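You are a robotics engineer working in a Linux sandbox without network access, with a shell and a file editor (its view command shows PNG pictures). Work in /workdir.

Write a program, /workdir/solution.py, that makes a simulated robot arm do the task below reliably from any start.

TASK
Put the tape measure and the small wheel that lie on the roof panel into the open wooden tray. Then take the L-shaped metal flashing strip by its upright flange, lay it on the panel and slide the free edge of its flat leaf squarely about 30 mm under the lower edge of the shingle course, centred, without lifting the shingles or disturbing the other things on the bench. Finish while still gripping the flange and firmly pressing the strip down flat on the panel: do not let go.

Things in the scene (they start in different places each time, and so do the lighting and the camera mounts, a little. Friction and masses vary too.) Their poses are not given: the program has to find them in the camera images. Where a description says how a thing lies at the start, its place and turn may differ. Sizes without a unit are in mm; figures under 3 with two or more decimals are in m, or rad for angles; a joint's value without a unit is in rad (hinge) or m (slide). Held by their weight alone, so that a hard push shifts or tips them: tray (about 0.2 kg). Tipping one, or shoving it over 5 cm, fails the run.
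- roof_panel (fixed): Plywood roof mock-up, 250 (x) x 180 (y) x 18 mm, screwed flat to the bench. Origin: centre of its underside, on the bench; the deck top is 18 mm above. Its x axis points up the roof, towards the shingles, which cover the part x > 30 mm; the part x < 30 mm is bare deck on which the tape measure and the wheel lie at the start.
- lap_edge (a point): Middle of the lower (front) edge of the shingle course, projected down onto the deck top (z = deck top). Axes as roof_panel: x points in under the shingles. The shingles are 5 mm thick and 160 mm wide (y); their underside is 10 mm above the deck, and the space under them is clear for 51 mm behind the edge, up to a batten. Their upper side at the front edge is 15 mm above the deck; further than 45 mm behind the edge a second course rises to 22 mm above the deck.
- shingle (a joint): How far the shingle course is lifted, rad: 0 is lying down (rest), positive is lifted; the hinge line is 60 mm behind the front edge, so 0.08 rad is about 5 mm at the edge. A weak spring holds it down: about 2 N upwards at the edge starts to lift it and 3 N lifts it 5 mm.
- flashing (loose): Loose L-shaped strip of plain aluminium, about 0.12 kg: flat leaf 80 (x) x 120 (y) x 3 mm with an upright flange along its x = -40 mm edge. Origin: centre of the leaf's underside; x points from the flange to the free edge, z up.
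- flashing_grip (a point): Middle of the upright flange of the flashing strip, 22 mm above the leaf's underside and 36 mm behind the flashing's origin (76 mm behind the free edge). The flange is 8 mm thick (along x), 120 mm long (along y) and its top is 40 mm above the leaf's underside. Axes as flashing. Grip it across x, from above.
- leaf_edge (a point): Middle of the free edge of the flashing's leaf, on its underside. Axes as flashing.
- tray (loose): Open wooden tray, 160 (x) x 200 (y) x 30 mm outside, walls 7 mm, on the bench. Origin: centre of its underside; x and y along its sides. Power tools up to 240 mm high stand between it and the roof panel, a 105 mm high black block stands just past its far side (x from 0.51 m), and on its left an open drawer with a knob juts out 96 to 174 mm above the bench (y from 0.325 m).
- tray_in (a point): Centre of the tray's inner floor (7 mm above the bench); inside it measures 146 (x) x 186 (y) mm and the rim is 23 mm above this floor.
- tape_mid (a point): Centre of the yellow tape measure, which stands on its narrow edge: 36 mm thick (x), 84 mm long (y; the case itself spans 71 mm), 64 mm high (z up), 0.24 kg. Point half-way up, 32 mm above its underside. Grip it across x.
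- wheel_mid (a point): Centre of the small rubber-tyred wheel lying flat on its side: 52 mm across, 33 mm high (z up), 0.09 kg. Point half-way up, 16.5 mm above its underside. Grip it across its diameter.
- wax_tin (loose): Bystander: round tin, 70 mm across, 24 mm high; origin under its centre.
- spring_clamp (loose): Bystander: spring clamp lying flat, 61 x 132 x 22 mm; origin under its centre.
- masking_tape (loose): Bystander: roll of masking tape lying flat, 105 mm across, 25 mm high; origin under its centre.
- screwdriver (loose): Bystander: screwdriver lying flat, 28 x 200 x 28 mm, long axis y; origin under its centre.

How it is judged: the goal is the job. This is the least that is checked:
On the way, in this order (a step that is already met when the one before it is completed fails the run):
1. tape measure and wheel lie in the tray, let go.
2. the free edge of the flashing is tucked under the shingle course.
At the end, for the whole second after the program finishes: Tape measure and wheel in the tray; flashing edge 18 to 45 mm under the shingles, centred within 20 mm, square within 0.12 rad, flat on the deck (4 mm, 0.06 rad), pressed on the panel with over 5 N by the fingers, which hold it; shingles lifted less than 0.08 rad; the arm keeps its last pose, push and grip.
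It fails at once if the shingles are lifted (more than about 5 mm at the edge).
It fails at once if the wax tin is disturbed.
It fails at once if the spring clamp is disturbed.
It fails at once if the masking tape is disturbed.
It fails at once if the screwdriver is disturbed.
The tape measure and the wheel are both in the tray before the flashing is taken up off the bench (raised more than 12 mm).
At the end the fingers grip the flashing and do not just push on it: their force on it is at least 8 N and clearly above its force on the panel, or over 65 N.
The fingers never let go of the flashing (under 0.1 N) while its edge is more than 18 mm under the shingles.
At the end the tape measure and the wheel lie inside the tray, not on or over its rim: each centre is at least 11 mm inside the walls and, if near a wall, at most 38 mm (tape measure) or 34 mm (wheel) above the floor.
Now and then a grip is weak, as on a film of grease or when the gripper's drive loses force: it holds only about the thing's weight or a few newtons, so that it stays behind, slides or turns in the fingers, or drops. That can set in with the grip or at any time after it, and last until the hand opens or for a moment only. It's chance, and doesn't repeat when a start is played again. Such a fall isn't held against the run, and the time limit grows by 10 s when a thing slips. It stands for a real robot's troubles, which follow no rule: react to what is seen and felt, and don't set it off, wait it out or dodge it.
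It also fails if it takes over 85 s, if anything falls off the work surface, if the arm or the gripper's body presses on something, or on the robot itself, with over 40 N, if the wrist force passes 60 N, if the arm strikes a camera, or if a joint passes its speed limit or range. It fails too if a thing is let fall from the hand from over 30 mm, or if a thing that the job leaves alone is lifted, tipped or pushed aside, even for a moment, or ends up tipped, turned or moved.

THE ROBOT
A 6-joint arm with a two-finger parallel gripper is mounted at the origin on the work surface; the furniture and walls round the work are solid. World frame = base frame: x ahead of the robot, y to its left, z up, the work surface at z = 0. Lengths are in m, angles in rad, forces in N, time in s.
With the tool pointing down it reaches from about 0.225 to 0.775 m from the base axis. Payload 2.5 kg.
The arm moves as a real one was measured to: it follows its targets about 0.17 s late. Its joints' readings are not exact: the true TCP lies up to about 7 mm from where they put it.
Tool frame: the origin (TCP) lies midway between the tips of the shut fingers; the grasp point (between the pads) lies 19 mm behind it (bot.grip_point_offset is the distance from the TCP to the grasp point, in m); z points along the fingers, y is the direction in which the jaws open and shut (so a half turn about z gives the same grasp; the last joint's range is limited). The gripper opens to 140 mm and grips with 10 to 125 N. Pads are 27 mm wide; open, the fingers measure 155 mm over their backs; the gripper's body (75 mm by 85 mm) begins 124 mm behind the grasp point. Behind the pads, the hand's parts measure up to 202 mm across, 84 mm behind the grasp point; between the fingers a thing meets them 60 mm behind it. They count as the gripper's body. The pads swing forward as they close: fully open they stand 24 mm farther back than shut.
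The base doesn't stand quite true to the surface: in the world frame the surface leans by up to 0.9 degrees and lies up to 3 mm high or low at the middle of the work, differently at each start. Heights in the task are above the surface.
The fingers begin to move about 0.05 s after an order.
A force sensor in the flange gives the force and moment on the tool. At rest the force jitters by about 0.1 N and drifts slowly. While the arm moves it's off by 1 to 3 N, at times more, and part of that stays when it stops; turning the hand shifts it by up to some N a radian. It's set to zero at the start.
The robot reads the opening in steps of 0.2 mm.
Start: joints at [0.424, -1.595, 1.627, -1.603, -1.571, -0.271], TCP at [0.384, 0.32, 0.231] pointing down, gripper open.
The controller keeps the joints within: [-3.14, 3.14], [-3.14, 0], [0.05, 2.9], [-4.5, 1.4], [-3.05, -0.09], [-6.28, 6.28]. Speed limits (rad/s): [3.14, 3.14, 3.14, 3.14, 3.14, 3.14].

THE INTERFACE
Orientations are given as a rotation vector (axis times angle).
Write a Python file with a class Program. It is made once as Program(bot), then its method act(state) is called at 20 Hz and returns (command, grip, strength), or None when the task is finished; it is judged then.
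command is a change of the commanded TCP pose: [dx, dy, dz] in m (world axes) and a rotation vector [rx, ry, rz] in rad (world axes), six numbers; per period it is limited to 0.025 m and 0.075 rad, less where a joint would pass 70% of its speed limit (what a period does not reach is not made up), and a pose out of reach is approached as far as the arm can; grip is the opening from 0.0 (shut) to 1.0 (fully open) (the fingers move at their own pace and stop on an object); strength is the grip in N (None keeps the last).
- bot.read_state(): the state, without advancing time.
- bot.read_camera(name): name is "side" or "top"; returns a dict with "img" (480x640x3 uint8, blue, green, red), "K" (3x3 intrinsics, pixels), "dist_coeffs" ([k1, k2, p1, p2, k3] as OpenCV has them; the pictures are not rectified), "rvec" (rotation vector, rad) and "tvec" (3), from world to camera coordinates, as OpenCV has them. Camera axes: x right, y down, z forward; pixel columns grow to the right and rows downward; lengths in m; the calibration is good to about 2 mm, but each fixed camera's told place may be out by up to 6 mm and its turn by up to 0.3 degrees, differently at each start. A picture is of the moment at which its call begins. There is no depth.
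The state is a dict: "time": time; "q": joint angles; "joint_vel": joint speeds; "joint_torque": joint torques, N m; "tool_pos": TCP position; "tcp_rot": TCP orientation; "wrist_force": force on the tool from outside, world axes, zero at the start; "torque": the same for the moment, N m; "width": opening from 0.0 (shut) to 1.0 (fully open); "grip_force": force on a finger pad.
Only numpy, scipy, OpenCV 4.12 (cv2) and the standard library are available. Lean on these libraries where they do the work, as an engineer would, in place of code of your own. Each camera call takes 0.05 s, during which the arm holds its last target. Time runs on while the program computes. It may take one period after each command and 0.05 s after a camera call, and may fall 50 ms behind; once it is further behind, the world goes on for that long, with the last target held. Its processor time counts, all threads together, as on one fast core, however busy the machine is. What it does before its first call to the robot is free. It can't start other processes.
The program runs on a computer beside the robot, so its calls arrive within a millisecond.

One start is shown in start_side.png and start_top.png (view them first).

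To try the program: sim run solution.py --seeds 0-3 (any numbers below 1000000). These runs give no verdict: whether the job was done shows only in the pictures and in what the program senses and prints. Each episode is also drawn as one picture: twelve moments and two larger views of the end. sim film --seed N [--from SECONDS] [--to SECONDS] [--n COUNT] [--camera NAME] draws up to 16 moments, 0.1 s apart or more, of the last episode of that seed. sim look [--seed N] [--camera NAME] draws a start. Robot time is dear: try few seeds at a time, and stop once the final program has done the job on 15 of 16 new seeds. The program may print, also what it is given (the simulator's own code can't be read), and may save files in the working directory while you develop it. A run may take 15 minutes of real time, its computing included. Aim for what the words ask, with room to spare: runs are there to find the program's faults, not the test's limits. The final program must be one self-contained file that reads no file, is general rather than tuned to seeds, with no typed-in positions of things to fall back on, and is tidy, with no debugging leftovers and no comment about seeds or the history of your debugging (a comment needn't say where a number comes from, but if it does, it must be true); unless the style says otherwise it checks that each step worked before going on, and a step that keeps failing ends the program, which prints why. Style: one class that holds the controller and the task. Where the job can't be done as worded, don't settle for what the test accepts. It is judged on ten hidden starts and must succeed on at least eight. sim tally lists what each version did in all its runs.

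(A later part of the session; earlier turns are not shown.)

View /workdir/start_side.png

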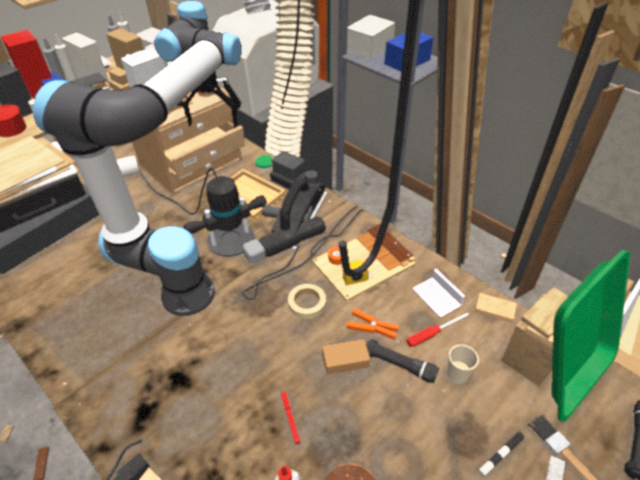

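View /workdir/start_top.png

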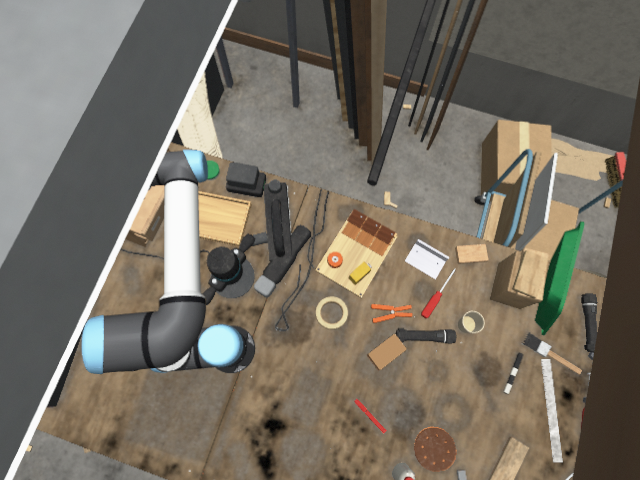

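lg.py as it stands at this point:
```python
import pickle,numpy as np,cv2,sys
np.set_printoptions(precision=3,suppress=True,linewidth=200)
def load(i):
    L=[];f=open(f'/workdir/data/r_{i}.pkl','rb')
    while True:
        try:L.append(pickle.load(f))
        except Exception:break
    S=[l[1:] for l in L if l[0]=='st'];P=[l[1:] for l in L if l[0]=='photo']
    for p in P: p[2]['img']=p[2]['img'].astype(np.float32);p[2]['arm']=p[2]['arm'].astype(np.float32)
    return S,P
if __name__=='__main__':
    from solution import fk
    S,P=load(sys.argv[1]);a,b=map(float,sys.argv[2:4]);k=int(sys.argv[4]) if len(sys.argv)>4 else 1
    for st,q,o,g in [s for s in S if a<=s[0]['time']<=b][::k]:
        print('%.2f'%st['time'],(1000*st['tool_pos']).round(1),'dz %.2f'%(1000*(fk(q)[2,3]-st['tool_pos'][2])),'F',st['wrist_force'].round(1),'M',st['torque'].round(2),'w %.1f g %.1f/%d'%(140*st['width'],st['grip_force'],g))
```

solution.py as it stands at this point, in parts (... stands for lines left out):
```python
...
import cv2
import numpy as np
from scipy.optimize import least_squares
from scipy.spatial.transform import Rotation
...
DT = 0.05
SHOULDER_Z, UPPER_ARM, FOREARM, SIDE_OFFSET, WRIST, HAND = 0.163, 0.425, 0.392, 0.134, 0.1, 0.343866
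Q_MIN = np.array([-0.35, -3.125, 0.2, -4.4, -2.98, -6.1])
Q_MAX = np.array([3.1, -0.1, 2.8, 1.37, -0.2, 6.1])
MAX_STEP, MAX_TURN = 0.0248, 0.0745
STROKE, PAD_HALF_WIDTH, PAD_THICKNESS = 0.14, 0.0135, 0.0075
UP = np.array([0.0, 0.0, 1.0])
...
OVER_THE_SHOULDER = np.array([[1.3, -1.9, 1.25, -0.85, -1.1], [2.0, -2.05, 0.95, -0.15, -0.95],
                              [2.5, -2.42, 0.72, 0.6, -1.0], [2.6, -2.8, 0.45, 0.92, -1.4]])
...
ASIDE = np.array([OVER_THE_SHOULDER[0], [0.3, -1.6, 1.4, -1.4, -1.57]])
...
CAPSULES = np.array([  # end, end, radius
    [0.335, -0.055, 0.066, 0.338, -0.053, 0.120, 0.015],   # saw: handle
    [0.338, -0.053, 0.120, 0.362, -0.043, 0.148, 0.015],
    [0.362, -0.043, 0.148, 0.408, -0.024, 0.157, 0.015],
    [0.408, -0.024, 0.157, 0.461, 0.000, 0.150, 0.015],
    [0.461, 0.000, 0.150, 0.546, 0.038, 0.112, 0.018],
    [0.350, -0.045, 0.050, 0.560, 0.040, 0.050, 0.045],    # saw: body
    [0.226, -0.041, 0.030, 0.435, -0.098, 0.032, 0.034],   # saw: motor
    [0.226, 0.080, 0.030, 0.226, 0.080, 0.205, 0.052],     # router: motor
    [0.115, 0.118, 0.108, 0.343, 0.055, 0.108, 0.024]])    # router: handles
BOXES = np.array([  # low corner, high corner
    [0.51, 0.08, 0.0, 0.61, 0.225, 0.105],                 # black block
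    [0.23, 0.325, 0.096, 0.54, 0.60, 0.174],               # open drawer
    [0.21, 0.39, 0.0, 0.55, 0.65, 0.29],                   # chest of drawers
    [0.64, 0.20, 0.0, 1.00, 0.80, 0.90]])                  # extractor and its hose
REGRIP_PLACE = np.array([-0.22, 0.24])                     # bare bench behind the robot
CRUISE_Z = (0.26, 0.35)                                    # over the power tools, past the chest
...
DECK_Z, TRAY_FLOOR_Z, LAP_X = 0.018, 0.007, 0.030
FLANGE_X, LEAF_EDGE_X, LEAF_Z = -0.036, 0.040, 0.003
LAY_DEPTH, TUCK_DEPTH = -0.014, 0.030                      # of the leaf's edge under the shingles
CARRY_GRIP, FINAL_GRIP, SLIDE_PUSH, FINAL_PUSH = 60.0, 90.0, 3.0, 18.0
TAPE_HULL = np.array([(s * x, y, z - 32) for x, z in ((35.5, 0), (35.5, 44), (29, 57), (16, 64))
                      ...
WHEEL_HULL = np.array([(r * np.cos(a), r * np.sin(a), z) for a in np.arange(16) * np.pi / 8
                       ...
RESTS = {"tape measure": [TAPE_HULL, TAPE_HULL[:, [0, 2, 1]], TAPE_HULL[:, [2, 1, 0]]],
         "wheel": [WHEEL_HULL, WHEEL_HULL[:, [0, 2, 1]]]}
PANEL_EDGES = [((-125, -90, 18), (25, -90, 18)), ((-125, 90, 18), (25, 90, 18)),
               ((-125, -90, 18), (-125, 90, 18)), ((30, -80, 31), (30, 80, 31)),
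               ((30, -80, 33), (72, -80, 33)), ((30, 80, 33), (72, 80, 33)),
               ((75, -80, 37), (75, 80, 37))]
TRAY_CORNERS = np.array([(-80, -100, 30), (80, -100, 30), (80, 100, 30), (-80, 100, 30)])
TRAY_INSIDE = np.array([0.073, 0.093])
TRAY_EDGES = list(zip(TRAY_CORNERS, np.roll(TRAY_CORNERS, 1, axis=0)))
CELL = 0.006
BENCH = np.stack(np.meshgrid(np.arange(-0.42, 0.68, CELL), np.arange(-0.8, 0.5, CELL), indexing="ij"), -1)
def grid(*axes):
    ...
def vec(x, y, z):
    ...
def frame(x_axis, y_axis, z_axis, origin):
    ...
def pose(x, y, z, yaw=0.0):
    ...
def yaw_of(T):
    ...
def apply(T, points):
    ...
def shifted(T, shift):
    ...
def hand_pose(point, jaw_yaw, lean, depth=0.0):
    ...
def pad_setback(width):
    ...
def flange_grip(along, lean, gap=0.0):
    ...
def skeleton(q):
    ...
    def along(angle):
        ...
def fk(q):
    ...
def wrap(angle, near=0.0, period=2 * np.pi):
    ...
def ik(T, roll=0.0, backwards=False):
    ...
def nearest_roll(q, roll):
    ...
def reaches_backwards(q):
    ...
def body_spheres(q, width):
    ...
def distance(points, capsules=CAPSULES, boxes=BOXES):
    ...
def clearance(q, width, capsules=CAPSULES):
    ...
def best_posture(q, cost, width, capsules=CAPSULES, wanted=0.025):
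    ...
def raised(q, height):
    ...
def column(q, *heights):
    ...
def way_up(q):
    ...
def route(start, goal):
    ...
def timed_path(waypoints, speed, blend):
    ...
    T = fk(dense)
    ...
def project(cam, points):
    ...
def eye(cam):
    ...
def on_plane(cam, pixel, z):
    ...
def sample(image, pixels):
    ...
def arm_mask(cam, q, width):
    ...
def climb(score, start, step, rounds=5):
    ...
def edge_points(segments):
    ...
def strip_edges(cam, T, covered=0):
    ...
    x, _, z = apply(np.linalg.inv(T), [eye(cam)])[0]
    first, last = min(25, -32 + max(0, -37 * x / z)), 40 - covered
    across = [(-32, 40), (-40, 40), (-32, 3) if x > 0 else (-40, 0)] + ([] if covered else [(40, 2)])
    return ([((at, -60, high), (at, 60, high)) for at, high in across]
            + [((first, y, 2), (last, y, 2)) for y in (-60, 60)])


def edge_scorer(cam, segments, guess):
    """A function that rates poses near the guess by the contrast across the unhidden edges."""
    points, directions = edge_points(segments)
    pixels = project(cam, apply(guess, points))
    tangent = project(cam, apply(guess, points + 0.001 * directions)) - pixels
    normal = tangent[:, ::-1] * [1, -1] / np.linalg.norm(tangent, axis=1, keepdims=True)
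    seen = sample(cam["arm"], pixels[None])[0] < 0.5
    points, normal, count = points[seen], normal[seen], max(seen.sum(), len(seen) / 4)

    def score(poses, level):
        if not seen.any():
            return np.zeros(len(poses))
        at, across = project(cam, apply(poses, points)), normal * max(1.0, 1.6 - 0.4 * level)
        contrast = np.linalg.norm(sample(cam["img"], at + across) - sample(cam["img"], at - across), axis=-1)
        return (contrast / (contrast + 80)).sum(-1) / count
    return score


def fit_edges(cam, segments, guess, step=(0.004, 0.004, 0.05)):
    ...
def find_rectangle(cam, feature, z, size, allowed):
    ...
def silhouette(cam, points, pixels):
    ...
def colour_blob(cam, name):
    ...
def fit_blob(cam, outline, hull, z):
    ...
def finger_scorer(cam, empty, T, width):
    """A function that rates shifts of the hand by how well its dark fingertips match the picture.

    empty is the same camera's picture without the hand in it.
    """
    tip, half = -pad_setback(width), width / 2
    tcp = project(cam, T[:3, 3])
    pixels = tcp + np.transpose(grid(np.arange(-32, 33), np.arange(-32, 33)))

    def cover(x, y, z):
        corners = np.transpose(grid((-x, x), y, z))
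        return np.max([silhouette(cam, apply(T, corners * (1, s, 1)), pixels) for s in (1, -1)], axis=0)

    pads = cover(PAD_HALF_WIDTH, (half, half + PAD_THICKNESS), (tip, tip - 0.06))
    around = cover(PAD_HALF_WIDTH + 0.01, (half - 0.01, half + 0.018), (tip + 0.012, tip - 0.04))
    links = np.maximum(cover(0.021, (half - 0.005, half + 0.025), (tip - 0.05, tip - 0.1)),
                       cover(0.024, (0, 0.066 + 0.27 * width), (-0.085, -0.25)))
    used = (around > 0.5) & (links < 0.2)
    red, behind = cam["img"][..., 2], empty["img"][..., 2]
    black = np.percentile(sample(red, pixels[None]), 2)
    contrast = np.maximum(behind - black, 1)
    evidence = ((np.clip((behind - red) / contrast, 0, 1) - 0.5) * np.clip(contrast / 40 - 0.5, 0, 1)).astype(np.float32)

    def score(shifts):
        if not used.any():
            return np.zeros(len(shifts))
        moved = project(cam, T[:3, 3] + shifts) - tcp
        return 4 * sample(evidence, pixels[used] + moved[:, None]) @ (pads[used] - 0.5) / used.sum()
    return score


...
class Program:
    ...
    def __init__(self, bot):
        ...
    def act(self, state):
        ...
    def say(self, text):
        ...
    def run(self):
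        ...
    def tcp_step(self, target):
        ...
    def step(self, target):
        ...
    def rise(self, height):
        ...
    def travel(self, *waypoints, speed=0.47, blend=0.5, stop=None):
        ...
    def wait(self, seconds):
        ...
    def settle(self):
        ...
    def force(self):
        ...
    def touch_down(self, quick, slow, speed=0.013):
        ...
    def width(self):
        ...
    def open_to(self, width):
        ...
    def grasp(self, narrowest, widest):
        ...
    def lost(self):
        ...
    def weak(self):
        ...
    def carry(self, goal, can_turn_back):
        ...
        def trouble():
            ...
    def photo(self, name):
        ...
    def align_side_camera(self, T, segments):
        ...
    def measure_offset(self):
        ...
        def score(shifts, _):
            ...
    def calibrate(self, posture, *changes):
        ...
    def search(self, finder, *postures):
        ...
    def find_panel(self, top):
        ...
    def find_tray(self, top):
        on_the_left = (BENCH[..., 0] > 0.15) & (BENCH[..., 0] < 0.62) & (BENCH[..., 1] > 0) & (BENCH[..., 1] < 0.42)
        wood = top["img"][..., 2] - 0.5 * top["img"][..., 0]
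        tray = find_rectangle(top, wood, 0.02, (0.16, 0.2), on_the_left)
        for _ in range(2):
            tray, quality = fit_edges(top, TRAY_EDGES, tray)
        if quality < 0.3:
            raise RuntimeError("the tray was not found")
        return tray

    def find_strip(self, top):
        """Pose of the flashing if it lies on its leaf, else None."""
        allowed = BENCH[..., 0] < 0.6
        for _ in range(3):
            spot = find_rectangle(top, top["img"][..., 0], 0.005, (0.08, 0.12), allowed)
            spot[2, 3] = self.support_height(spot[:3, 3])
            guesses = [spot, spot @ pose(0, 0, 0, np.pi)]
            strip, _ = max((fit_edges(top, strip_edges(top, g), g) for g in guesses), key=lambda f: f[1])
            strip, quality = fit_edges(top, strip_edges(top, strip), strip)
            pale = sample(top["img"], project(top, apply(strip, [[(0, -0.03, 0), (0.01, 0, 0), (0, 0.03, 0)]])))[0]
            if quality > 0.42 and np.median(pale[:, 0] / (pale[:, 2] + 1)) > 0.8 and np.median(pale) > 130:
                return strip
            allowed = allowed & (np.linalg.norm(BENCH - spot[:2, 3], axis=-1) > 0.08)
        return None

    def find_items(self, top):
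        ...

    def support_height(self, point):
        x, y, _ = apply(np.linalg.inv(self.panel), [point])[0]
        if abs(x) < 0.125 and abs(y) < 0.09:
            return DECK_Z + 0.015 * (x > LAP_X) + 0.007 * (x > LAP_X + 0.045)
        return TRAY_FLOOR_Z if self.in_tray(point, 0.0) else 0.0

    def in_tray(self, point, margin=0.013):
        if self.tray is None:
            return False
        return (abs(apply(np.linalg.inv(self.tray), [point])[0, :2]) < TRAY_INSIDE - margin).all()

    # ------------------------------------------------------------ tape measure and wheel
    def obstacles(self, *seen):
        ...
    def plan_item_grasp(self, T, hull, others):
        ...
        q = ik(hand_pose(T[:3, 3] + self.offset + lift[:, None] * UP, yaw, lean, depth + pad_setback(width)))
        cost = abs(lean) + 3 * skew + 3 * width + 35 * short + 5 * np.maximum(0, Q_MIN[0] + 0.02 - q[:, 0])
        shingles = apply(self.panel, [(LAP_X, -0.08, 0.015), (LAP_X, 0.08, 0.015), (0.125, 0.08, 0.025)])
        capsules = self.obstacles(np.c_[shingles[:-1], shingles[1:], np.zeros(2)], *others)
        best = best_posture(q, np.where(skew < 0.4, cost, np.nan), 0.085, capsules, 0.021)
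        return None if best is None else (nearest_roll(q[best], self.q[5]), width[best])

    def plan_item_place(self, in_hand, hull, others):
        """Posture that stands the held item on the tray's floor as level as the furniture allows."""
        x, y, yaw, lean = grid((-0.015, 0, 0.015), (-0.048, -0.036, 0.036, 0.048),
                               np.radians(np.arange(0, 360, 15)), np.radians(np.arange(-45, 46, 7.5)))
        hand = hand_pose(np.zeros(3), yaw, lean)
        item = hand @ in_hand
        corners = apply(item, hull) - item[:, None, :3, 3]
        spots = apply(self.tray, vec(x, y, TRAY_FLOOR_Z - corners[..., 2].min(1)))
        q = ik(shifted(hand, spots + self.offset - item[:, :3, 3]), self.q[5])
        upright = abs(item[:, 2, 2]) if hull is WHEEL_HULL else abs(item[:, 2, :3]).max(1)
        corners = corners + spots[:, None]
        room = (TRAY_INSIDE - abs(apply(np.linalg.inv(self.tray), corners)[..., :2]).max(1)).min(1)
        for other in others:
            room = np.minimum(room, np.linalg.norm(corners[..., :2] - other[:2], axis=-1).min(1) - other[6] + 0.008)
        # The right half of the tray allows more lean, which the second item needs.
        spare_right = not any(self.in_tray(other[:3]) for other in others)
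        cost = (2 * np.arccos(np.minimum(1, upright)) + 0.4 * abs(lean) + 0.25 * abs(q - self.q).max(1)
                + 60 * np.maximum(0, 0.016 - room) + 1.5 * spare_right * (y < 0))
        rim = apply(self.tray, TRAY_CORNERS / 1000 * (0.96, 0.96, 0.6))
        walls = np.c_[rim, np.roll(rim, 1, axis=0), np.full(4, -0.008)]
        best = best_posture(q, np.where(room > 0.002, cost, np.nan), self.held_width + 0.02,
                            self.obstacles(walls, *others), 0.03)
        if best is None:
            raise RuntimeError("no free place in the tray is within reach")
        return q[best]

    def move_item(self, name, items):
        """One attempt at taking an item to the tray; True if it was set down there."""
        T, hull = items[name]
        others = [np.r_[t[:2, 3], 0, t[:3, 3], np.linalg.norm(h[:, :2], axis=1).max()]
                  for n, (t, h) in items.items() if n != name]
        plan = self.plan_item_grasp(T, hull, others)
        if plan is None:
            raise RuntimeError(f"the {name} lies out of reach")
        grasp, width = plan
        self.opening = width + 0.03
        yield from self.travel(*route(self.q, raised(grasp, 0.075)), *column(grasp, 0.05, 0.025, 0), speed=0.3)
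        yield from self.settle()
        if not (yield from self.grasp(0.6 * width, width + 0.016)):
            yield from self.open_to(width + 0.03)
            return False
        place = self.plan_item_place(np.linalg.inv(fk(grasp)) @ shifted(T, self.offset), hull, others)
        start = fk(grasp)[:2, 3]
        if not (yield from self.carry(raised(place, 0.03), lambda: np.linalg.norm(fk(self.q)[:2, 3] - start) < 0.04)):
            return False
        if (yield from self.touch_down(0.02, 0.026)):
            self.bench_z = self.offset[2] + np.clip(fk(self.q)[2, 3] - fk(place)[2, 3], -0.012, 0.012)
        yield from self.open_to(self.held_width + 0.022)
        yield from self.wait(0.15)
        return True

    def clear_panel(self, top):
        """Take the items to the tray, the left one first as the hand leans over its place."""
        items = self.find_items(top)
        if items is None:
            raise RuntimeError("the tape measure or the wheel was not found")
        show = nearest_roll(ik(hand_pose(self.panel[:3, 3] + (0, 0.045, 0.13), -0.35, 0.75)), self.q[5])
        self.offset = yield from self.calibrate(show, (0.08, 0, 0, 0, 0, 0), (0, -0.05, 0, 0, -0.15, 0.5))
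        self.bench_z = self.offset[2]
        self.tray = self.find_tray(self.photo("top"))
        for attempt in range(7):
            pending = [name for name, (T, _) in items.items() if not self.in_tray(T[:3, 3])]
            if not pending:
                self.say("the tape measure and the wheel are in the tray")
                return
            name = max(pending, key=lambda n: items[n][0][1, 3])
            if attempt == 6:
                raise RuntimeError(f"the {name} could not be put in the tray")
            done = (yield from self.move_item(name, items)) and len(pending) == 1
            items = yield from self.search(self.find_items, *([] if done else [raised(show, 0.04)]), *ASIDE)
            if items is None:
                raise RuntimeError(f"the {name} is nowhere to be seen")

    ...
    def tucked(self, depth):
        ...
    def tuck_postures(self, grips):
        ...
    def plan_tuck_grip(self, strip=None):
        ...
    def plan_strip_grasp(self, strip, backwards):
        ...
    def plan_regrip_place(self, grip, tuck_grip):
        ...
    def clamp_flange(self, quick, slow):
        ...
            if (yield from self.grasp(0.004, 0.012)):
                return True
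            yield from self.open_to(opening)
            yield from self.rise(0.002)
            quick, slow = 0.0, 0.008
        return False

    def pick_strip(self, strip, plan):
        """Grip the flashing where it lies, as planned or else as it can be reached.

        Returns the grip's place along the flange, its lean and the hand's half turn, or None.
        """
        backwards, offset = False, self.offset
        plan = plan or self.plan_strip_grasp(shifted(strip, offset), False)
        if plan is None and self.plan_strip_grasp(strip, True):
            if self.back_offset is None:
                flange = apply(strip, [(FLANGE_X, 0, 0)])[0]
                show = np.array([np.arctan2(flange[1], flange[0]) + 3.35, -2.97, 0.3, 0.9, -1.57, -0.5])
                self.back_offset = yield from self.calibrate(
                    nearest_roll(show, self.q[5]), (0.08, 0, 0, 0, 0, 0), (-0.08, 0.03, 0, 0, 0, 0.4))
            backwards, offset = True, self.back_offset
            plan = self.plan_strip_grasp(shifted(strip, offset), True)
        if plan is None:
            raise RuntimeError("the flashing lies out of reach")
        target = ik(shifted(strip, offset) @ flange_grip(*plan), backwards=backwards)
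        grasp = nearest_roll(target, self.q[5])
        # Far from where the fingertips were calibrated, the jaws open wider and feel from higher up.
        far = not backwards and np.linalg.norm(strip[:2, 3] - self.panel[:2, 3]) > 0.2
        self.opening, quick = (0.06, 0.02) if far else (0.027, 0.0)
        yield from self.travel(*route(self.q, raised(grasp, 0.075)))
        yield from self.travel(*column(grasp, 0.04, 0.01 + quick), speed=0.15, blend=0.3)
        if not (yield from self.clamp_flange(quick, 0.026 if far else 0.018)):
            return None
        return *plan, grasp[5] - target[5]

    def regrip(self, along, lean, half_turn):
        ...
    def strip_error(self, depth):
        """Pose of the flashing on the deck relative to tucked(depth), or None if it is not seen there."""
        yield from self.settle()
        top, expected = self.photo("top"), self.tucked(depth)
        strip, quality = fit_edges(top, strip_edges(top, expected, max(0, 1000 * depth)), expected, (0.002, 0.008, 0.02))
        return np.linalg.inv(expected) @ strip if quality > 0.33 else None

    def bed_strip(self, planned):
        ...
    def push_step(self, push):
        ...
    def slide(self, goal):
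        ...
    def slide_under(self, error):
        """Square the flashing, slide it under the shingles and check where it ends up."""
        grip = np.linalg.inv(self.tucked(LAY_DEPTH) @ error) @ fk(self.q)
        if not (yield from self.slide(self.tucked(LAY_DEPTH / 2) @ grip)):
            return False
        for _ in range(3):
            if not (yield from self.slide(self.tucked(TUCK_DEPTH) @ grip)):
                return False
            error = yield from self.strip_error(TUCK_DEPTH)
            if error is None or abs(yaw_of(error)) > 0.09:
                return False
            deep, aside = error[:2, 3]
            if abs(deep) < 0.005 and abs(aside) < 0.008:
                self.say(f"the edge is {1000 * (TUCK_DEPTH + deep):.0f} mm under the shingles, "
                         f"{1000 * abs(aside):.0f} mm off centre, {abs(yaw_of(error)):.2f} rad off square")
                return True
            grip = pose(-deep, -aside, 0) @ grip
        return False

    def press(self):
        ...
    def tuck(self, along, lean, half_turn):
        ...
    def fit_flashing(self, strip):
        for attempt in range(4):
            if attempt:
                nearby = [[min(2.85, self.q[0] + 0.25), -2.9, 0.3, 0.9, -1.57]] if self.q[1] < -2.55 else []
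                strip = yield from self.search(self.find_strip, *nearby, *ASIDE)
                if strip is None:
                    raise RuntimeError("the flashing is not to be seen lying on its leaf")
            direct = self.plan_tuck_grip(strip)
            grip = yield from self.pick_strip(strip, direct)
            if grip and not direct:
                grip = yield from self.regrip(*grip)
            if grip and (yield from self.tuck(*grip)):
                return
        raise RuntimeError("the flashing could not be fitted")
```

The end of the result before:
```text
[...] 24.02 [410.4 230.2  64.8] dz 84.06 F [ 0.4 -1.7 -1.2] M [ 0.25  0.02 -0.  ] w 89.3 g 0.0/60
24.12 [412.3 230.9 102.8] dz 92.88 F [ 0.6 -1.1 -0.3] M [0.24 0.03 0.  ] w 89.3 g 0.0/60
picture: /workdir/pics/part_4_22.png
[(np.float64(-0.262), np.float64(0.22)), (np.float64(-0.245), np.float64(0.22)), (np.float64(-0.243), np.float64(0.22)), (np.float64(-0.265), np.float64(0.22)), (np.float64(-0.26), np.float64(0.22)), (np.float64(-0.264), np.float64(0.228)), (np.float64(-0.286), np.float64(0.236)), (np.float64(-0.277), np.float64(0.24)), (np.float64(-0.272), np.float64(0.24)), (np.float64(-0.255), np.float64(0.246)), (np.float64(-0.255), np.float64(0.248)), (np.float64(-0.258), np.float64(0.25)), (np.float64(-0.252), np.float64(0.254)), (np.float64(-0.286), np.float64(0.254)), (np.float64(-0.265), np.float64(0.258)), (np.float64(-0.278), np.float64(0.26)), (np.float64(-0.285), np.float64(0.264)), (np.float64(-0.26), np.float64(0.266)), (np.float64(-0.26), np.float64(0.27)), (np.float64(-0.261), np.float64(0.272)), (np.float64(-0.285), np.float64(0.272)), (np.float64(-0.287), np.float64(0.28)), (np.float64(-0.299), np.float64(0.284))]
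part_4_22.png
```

```bash
cd /workdir; python3 - <<'E'
from lg import *
from solution import *
import glob
S,P=load('697819618');pr=Program(None);pr.panel=pr.find_panel(P[0][2]);pr.tray=pr.find_tray(P[4][2]);print(pr.tray[:2,3])
for k in(0,6):
    c=P[k][2];o=colour_blob(c,'tape measure');print([(fit_blob(c,o,h,.018-h[:,2].min())[1].round(3)) for h in RESTS['tape measure']],pr.find_items(c)['tape measure'][0][:3,3])
for t in(5,17.5,23.2): s=min(S,key=lambda s:abs(s[0]['time']-t));print(fk(s[1])[:3])
r=[]
for f in glob.glob('data/r_*'):
    c=load(f[7:-4])[1][4][2]
    if eye(c)[2]<1.4:c=load(f[7:-4])[1][5][2]
    y=np.arange(.15,.6,.002);v=np.mean([sample(c['img'],project(c,vec(x,y,0)[None]))[0] for x in(.36,.38,.4)],0);g=(abs(v[:,2]-v[:,0])<14)
    k=[i for i in range(len(y)-10) if g[i:i+10].all()];r.append((float(round(eye(c)[1],3)),float(round(y[k[0]],3)) if k else 9))
print(sorted(set(r),key=lambda x:x[1]))
E
```

View /workdir/pics/part_4_22.png

```text
[0.401 0.194]
[np.float64(0.112), np.float64(0.64), np.float64(0.093)] [ 0.406 -0.232  0.05 ]
[np.float64(0.099), np.float64(0.646), np.float64(0.083)] [ 0.406 -0.227  0.05 ]
[[ 0.182  0.97  -0.164  0.407]
 [ 0.721 -0.245 -0.649 -0.242]
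 [-0.669  0.    -0.743  0.038]]
[[ 0.149  0.98  -0.134  0.408]
 [ 0.728 -0.2   -0.656 -0.237]
 [-0.669 -0.    -0.743  0.038]]
[[-0.257  0.966  0.034  0.407]
 [ 0.958  0.259 -0.126  0.229]
 [-0.131 -0.    -0.991  0.021]]
[(-0.245, 0.274), (-0.243, 0.306), (-0.255, 0.312), (-0.252, 0.318), (-0.265, 0.334), (-0.285, 0.344), (-0.272, 0.348), (-0.265, 0.358), (-0.287, 0.388), (-0.278, 0.396), (-0.264, 0.426), (-0.262, 0.428), (-0.26, 0.436), (-0.285, 0.444), (-0.286, 0.478)]
```

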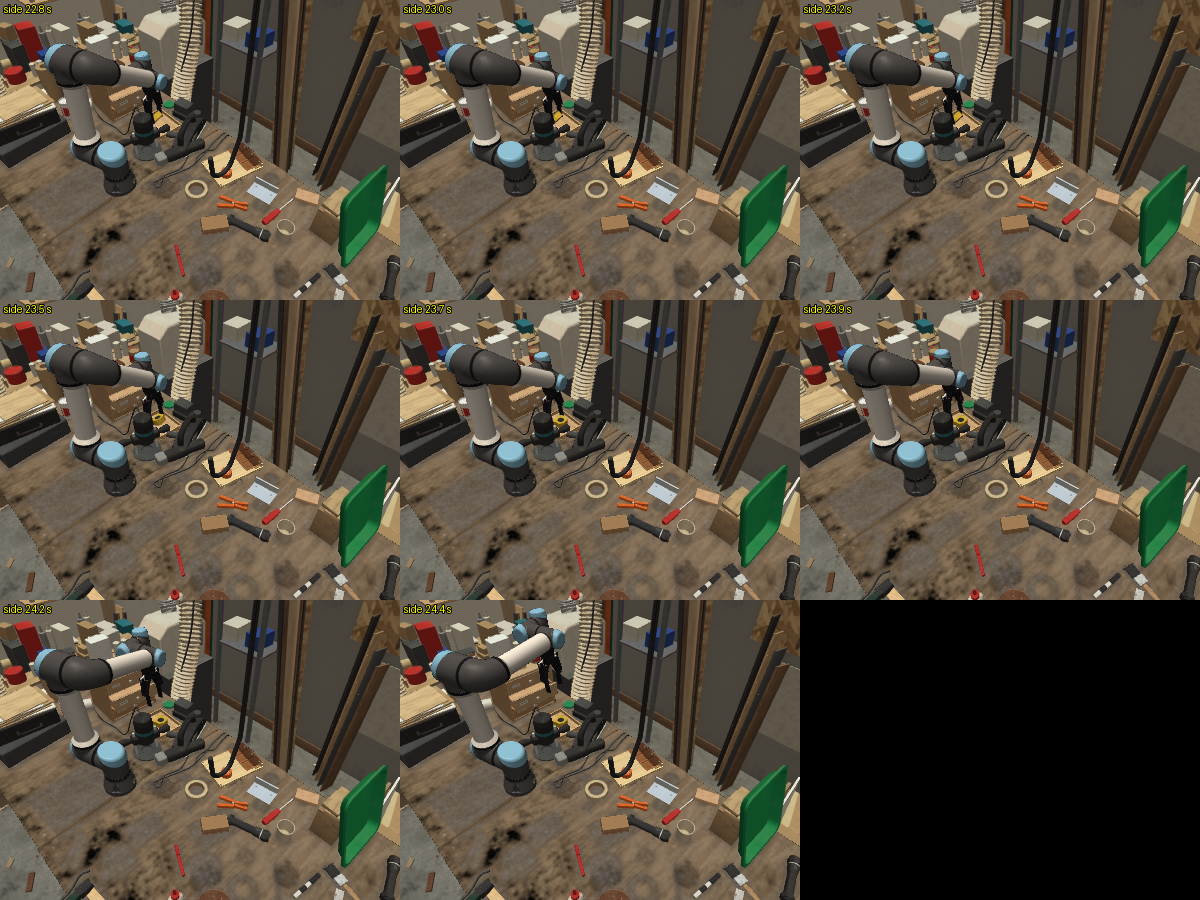

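```bash
cd /workdir; python3 - <<'E'
s=open('solution.py').read()
def rep(a,b):
    global s
    assert s.count(a)==1,(s.count(a),a);s=s.replace(a,b)
rep('''        contrast = np.linalg.norm(sample(cam["img"], at + across) - sample(cam["img"], at - across), axis=-1)
        return (contrast / (contrast + 80)).sum(-1) / count
''','''        one, other = sample(cam["img"], at + across), sample(cam["img"], at - across)
        contrast = np.linalg.norm(one - other, axis=-1)
        on_hand = (sample(cam["arm"], at) > 0) & (np.minimum(one, other).max(-1) < 60)
        return (contrast / (contrast + 80) * ~on_hand).sum(-1) / count
''')
rep('''def edge_scorer(''','''def bare_metal(cam, T):
    """Share of the leaf and the flange's top that looks like aluminium if the flashing is at T."""
    y = np.linspace(-0.05, 0.05, 9)
    pixels = project(cam, apply(T, np.vstack([vec(FLANGE_X, y, 0.04), vec(0.02, y, LEAF_Z)])))[None]
    blue, _, red = sample(cam["img"], pixels)[0, sample(cam["arm"], pixels)[0] == 0].T
    return ((blue > 0.8 * red) & (blue > 100)).sum() / max(len(blue), 6)


def edge_scorer(''')
rep('''            strip, _ = max((fit_edges(top, strip_edges(top, g), g) for g in guesses), key=lambda f: f[1])
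            strip, quality = fit_edges(top, strip_edges(top, strip), strip)
            pale = sample(top["img"], project(top, apply(strip, [[(0, -0.03, 0), (0.01, 0, 0), (0, 0.03, 0)]])))[0]
            if quality > 0.42 and np.median(pale[:, 0] / (pale[:, 2] + 1)) > 0.8 and np.median(pale) > 130:
''','''            fits = [fit_edges(top, strip_edges(top, g), g) for g in guesses]
            strip, _ = max(fits, key=lambda f: f[1] + 0.5 * bare_metal(top, f[0]))
            strip, quality = fit_edges(top, strip_edges(top, strip), strip)
            if quality > 0.36 and bare_metal(top, strip) > 0.75:
''')
rep('''        wood = top["img"][..., 2] - 0.5 * top["img"][..., 0]
        tray = find_rectangle(top, wood, 0.02, (0.16, 0.2), on_the_left)
        for _ in range(2):
            tray, quality = fit_edges(top, TRAY_EDGES, tray)
''','''        blue, _, red = cv2.split(cv2.blur(top["img"], (3, 3)))
        hidden = (red - blue < 14) | (top["arm"] > 0)       # grey things in front tell nothing either way
        pixels = project(top, vec(*BENCH[on_the_left].T, 0.02))[None]
        bench, wood = np.percentile(sample(red, pixels)[sample(np.float32(hidden), pixels) == 0], (20, 90))
        evidence = np.clip(2 * (red - bench) / (wood - bench) - 1, -1, 1) * ~hidden
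        tray = find_rectangle(top, evidence, 0.02, (0.16, 0.2), on_the_left)
        tray, quality = fit_edges(top, TRAY_EDGES, tray, (0.002, 0.002, 0.04))
''')
rep('''tip, half = -pad_setback(width), width / 2''','''tip, half = -pad_setback(width) - 0.0015, width / 2     # blur makes the dark tips look shorter''')
a=s.index("    def plan_item_place");b=s.index("    def move_item")
s=s[:a]+'''    def plan_item_place(self, in_hand, hull, others):
        """Posture that stands the held item on the tray's floor as level as the furniture allows."""
        yaw, lean = grid(np.radians(np.arange(0, 360, 15)), np.radians(np.arange(-45, 46, 7.5)))
        hand = hand_pose(np.zeros(3), yaw, lean)
        item = hand @ in_hand
        corners = (apply(item, hull) - item[:, None, :3, 3]) @ self.tray[:3, :3]
        upright = abs(item[:, 2, 2]) if hull is WHEEL_HULL else abs(item[:, 2, :3]).max(1)
        tilt = np.arccos(np.minimum(1, upright))
        toppling = 0 if hull is WHEEL_HULL else 6 * np.maximum(0, tilt - 0.3)
        x, y, turn = grid(np.linspace(-0.034, 0.034, 5), np.outer((-1, 1), (0.034, 0.046, 0.058)).ravel(), range(len(yaw)))
        spots = apply(self.tray, vec(x, y, TRAY_FLOOR_Z - corners[..., 2].min(1)[turn]))
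        q = ik(shifted(hand[turn], spots + self.offset - item[turn, :3, 3]), self.q[5])
        room = (TRAY_INSIDE - abs(np.c_[x, y]) - abs(corners[..., :2]).max(1)[turn]).min(1)
        for other in others:
            away = (other[:3] - spots) @ self.tray[:3, :2]
            reach = np.einsum("nkj,nj->nk", corners[turn, :, :2], away).max(1) / np.linalg.norm(away, axis=1)
            room = np.minimum(room, np.linalg.norm(away, axis=1) - reach - other[6] + 0.006)
        # The right half of the tray allows more lean, which the second item needs.
        spare_right = not any(self.in_tray(other[:3]) for other in others)
        cost = ((2 * tilt + toppling + 0.4 * abs(lean))[turn] + 0.2 * abs(q - self.q).max(1)
                + 70 * np.maximum(0, 0.016 - room) + 1.5 * spare_right * (y < 0))
        rim = apply(self.tray, TRAY_CORNERS / 1000 * (0.96, 0.96, 0.6))
        walls = np.c_[rim, np.roll(rim, 1, axis=0), np.full(4, -0.008)]
        best = best_posture(q, np.where(room > 0, cost, np.nan), self.held_width + 0.02,
                            self.obstacles(walls, *others), 0.027)
        if best is None:
            raise RuntimeError("no free place in the tray is within reach")
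        return q[best]

'''+s[b:]
rep('''    def in_tray(self, point, margin=0.013):''','''    def in_tray(self, point, margin=0.0):''')
rep("self.in_tray(point, 0.0)","self.in_tray(point)")
rep('''            pending = [name for name, (T, _) in items.items() if not self.in_tray(T[:3, 3])]
''','''            pending = [name for name, (T, hull) in items.items()
                       if not self.in_tray(T[:3, 3], hull[:, 1].max() - 0.005)]
''')
rep('''        self.bench_z = self.offset[2]
''','''        self.bench_z = self.offset[2]
        lookout = ik(hand_pose(self.panel[:3, 3] + (0.085, 0.03, 0.17), -0.35, 0.75))
''')
rep("[raised(show, 0.04)]","[lookout]")
rep("def pick_strip(self, strip, plan):","def pick_strip(self, strip, plan, wary):")
rep("self.pick_strip(strip, direct)","self.pick_strip(strip, direct, wary=attempt > 0)")
rep('''        # Far from where the fingertips were calibrated, the jaws open wider and feel from higher up.
''','''        # Far from where the fingertips were calibrated, the jaws open wider.
''')
rep("self.opening, quick = (0.06, 0.02) if far else (0.027, 0.0)","self.opening, quick = 0.06 if far else 0.027, 0.04 if wary else 0.0")
rep("column(grasp, 0.04, 0.01 + quick)","column(grasp, 0.05, 0.012 + quick)")
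rep("0.026 if far else 0.018","0.036 if far else 0.022")
rep("if abs(deep) < 0.005 and abs(aside) < 0.008","if abs(deep) < 0.005 and abs(aside) < 0.009")
rep('''strip_edges(top, expected, max(0, 1000 * depth)), expected, (0.002, 0.008, 0.02))''','''edges, expected, (0.002, 0.008 if depth < 0 else 0.004, 0.02))''')
rep('''        strip, quality = fit_edges(top, edges, expected''','''        edges = strip_edges(top, expected, max(0, 1000 * depth))
        strip, quality = fit_edges(top, edges, expected''')
open('solution.py','w').write(s)
E
cat > t9.py <<'E'
from lg import *
from solution import *
import glob,os,time
tiles=[]
for f in sorted(glob.glob('data/r_*'),key=os.path.getmtime):
    S,P=load(f[7:-4]);pr=Program(None);tops=[p for p in P if p[0]=='top'];c0=tops[0][2]
    pr.panel=pr.find_panel(c0);st=pr.find_strip(c0);c=tops[2][2];pr.tray=pr.find_tray(c)
    q=fit_edges(c,TRAY_EDGES,pr.tray,(.0005,.0005,.005))[1];out=[]
    for n,s_,cc in tops:
        if s_['time']>40 and s_['tool_pos'][2]<.06:
            dep=LAY_DEPTH if apply(np.linalg.inv(pr.panel),[s_['tool_pos']])[0,0]<-.04 else TUCK_DEPTH
            e=pr.tucked(dep);T,qq=fit_edges(cc,strip_edges(cc,e,max(0,1000*dep)),e,(.002,.008 if dep<0 else .004,.02));E_=np.linalg.inv(e)@T
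            out.append('%.0f,%.0f,%.2f,q%.2f'%(1e3*E_[0,3],1e3*E_[1,3],yaw_of(E_),qq))
        elif s_['time']>45:
            T=pr.find_strip(cc);out.append('FIND %s'%(None if T is None else (T[:2,3].round(3),round(yaw_of(T),2))))
    print(f[7:-4],'metal %.2f'%bare_metal(c0,st),'%.2f'%yaw_of(st),'tray',pr.tray[:2,3],'%.2f q%.2f'%(yaw_of(pr.tray),q),*out[:4],*[o for o in out[4:] if 'FIND' in o])
    c=tops[4][2];u,v=project(c,[.41,.21,0]).astype(int);im=np.clip(cv2.resize(c['img'][v-35:v+35,u-40:u+40],None,fx=4,fy=4,interpolation=cv2.INTER_CUBIC),0,255).astype(np.uint8)
    for p in project(c,apply(pr.tray,edge_points(TRAY_EDGES)[0])):cv2.circle(im,tuple(((p-(u-40,v-35)+.5)*4).astype(int)),1,(0,0,255),-1)
    tiles.append(im)
tiles=tiles[-24:]
while len(tiles)%6:tiles.append(0*im)
cv2.imwrite('o0.png',np.vstack([np.hstack(tiles[i:i+6]) for i in range(0,len(tiles),6)]))
E
python3 t9.py
```

View /workdir/o0.png

```text
532874420 metal 1.00 -2.35 tray [0.421 0.209] -0.15 q0.58 -0,2,-0.01,q0.47 2,-0,-0.02,q0.47
619708588 metal 1.00 -2.97 tray [0.416 0.217] -0.14 q0.60 -0,0,0.01,q0.50 -2,-1,-0.01,q0.48
681086005 metal 1.00 3.02 tray [0.391 0.196] 0.07 q0.56
39870187 metal 1.00 -2.45 tray [0.399 0.216] -0.10 q0.56 -1,0,-0.01,q0.50 -0,-2,0.01,q0.51
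763487467 metal 1.00 3.14 tray [0.403 0.236] -0.09 q0.61 0,3,-0.01,q0.45 -2,-0,-0.01,q0.48
228865194 metal 1.00 3.13 tray [0.401 0.229] 0.04 q0.58
8833773 metal 1.00 -3.01 tray [0.393 0.221] 0.01 q0.57 -2,0,-0.00,q0.49 -1,-2,0.02,q0.48
110085405 metal 1.00 3.02 tray [0.391 0.196] 0.07 q0.57 -2,5,0.02,q0.45 -2,0,-0.01,q0.50
657479666 metal 1.00 -2.77 tray [0.394 0.2  ] 0.12 q0.46 -1,1,-0.00,q0.50 -3,-0,0.03,q0.48
654629220 metal 1.00 -2.55 tray [0.422 0.222] -0.08 q0.57 0,5,0.02,q0.46 1,-3,-0.02,q0.48 1,5,0.02,q0.46 -1,0,-0.01,q0.48
830569326 metal 1.00 3.13 tray [0.401 0.229] 0.04 q0.58 -1,3,0.00,q0.47 -0,-2,0.02,q0.45
697819618 metal 1.00 -2.99 tray [0.401 0.194] -0.03 q0.60
979618658 metal 1.00 -2.52 tray [0.411 0.176] -0.15 q0.54 0,4,-0.01,q0.45 0,5,-0.02,q0.45 1,-1,0.03,q0.45
830316572 metal 1.00 -2.95 tray [0.41  0.242] -0.02 q0.53 0,6,0.01,q0.43 1,6,-0.00,q0.43 -0,0,0.02,q0.49
Traceback (most recent call last):
  File "/workdir/t9.py", line 15, in <module>
    T=pr.find_strip(cc);out.append('FIND %s'%(None if T is None else (T[:2,3].round(3),round(yaw_of(T),2))))
                                   ~~~~~~~~~^^~~~~~~~~~~~~~~~~~~~~~~~~~~~~~~~~~~~~~~~~~~~~~~~~~~~~~~~~~~~~~
TypeError: not all arguments converted during string formatting
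```

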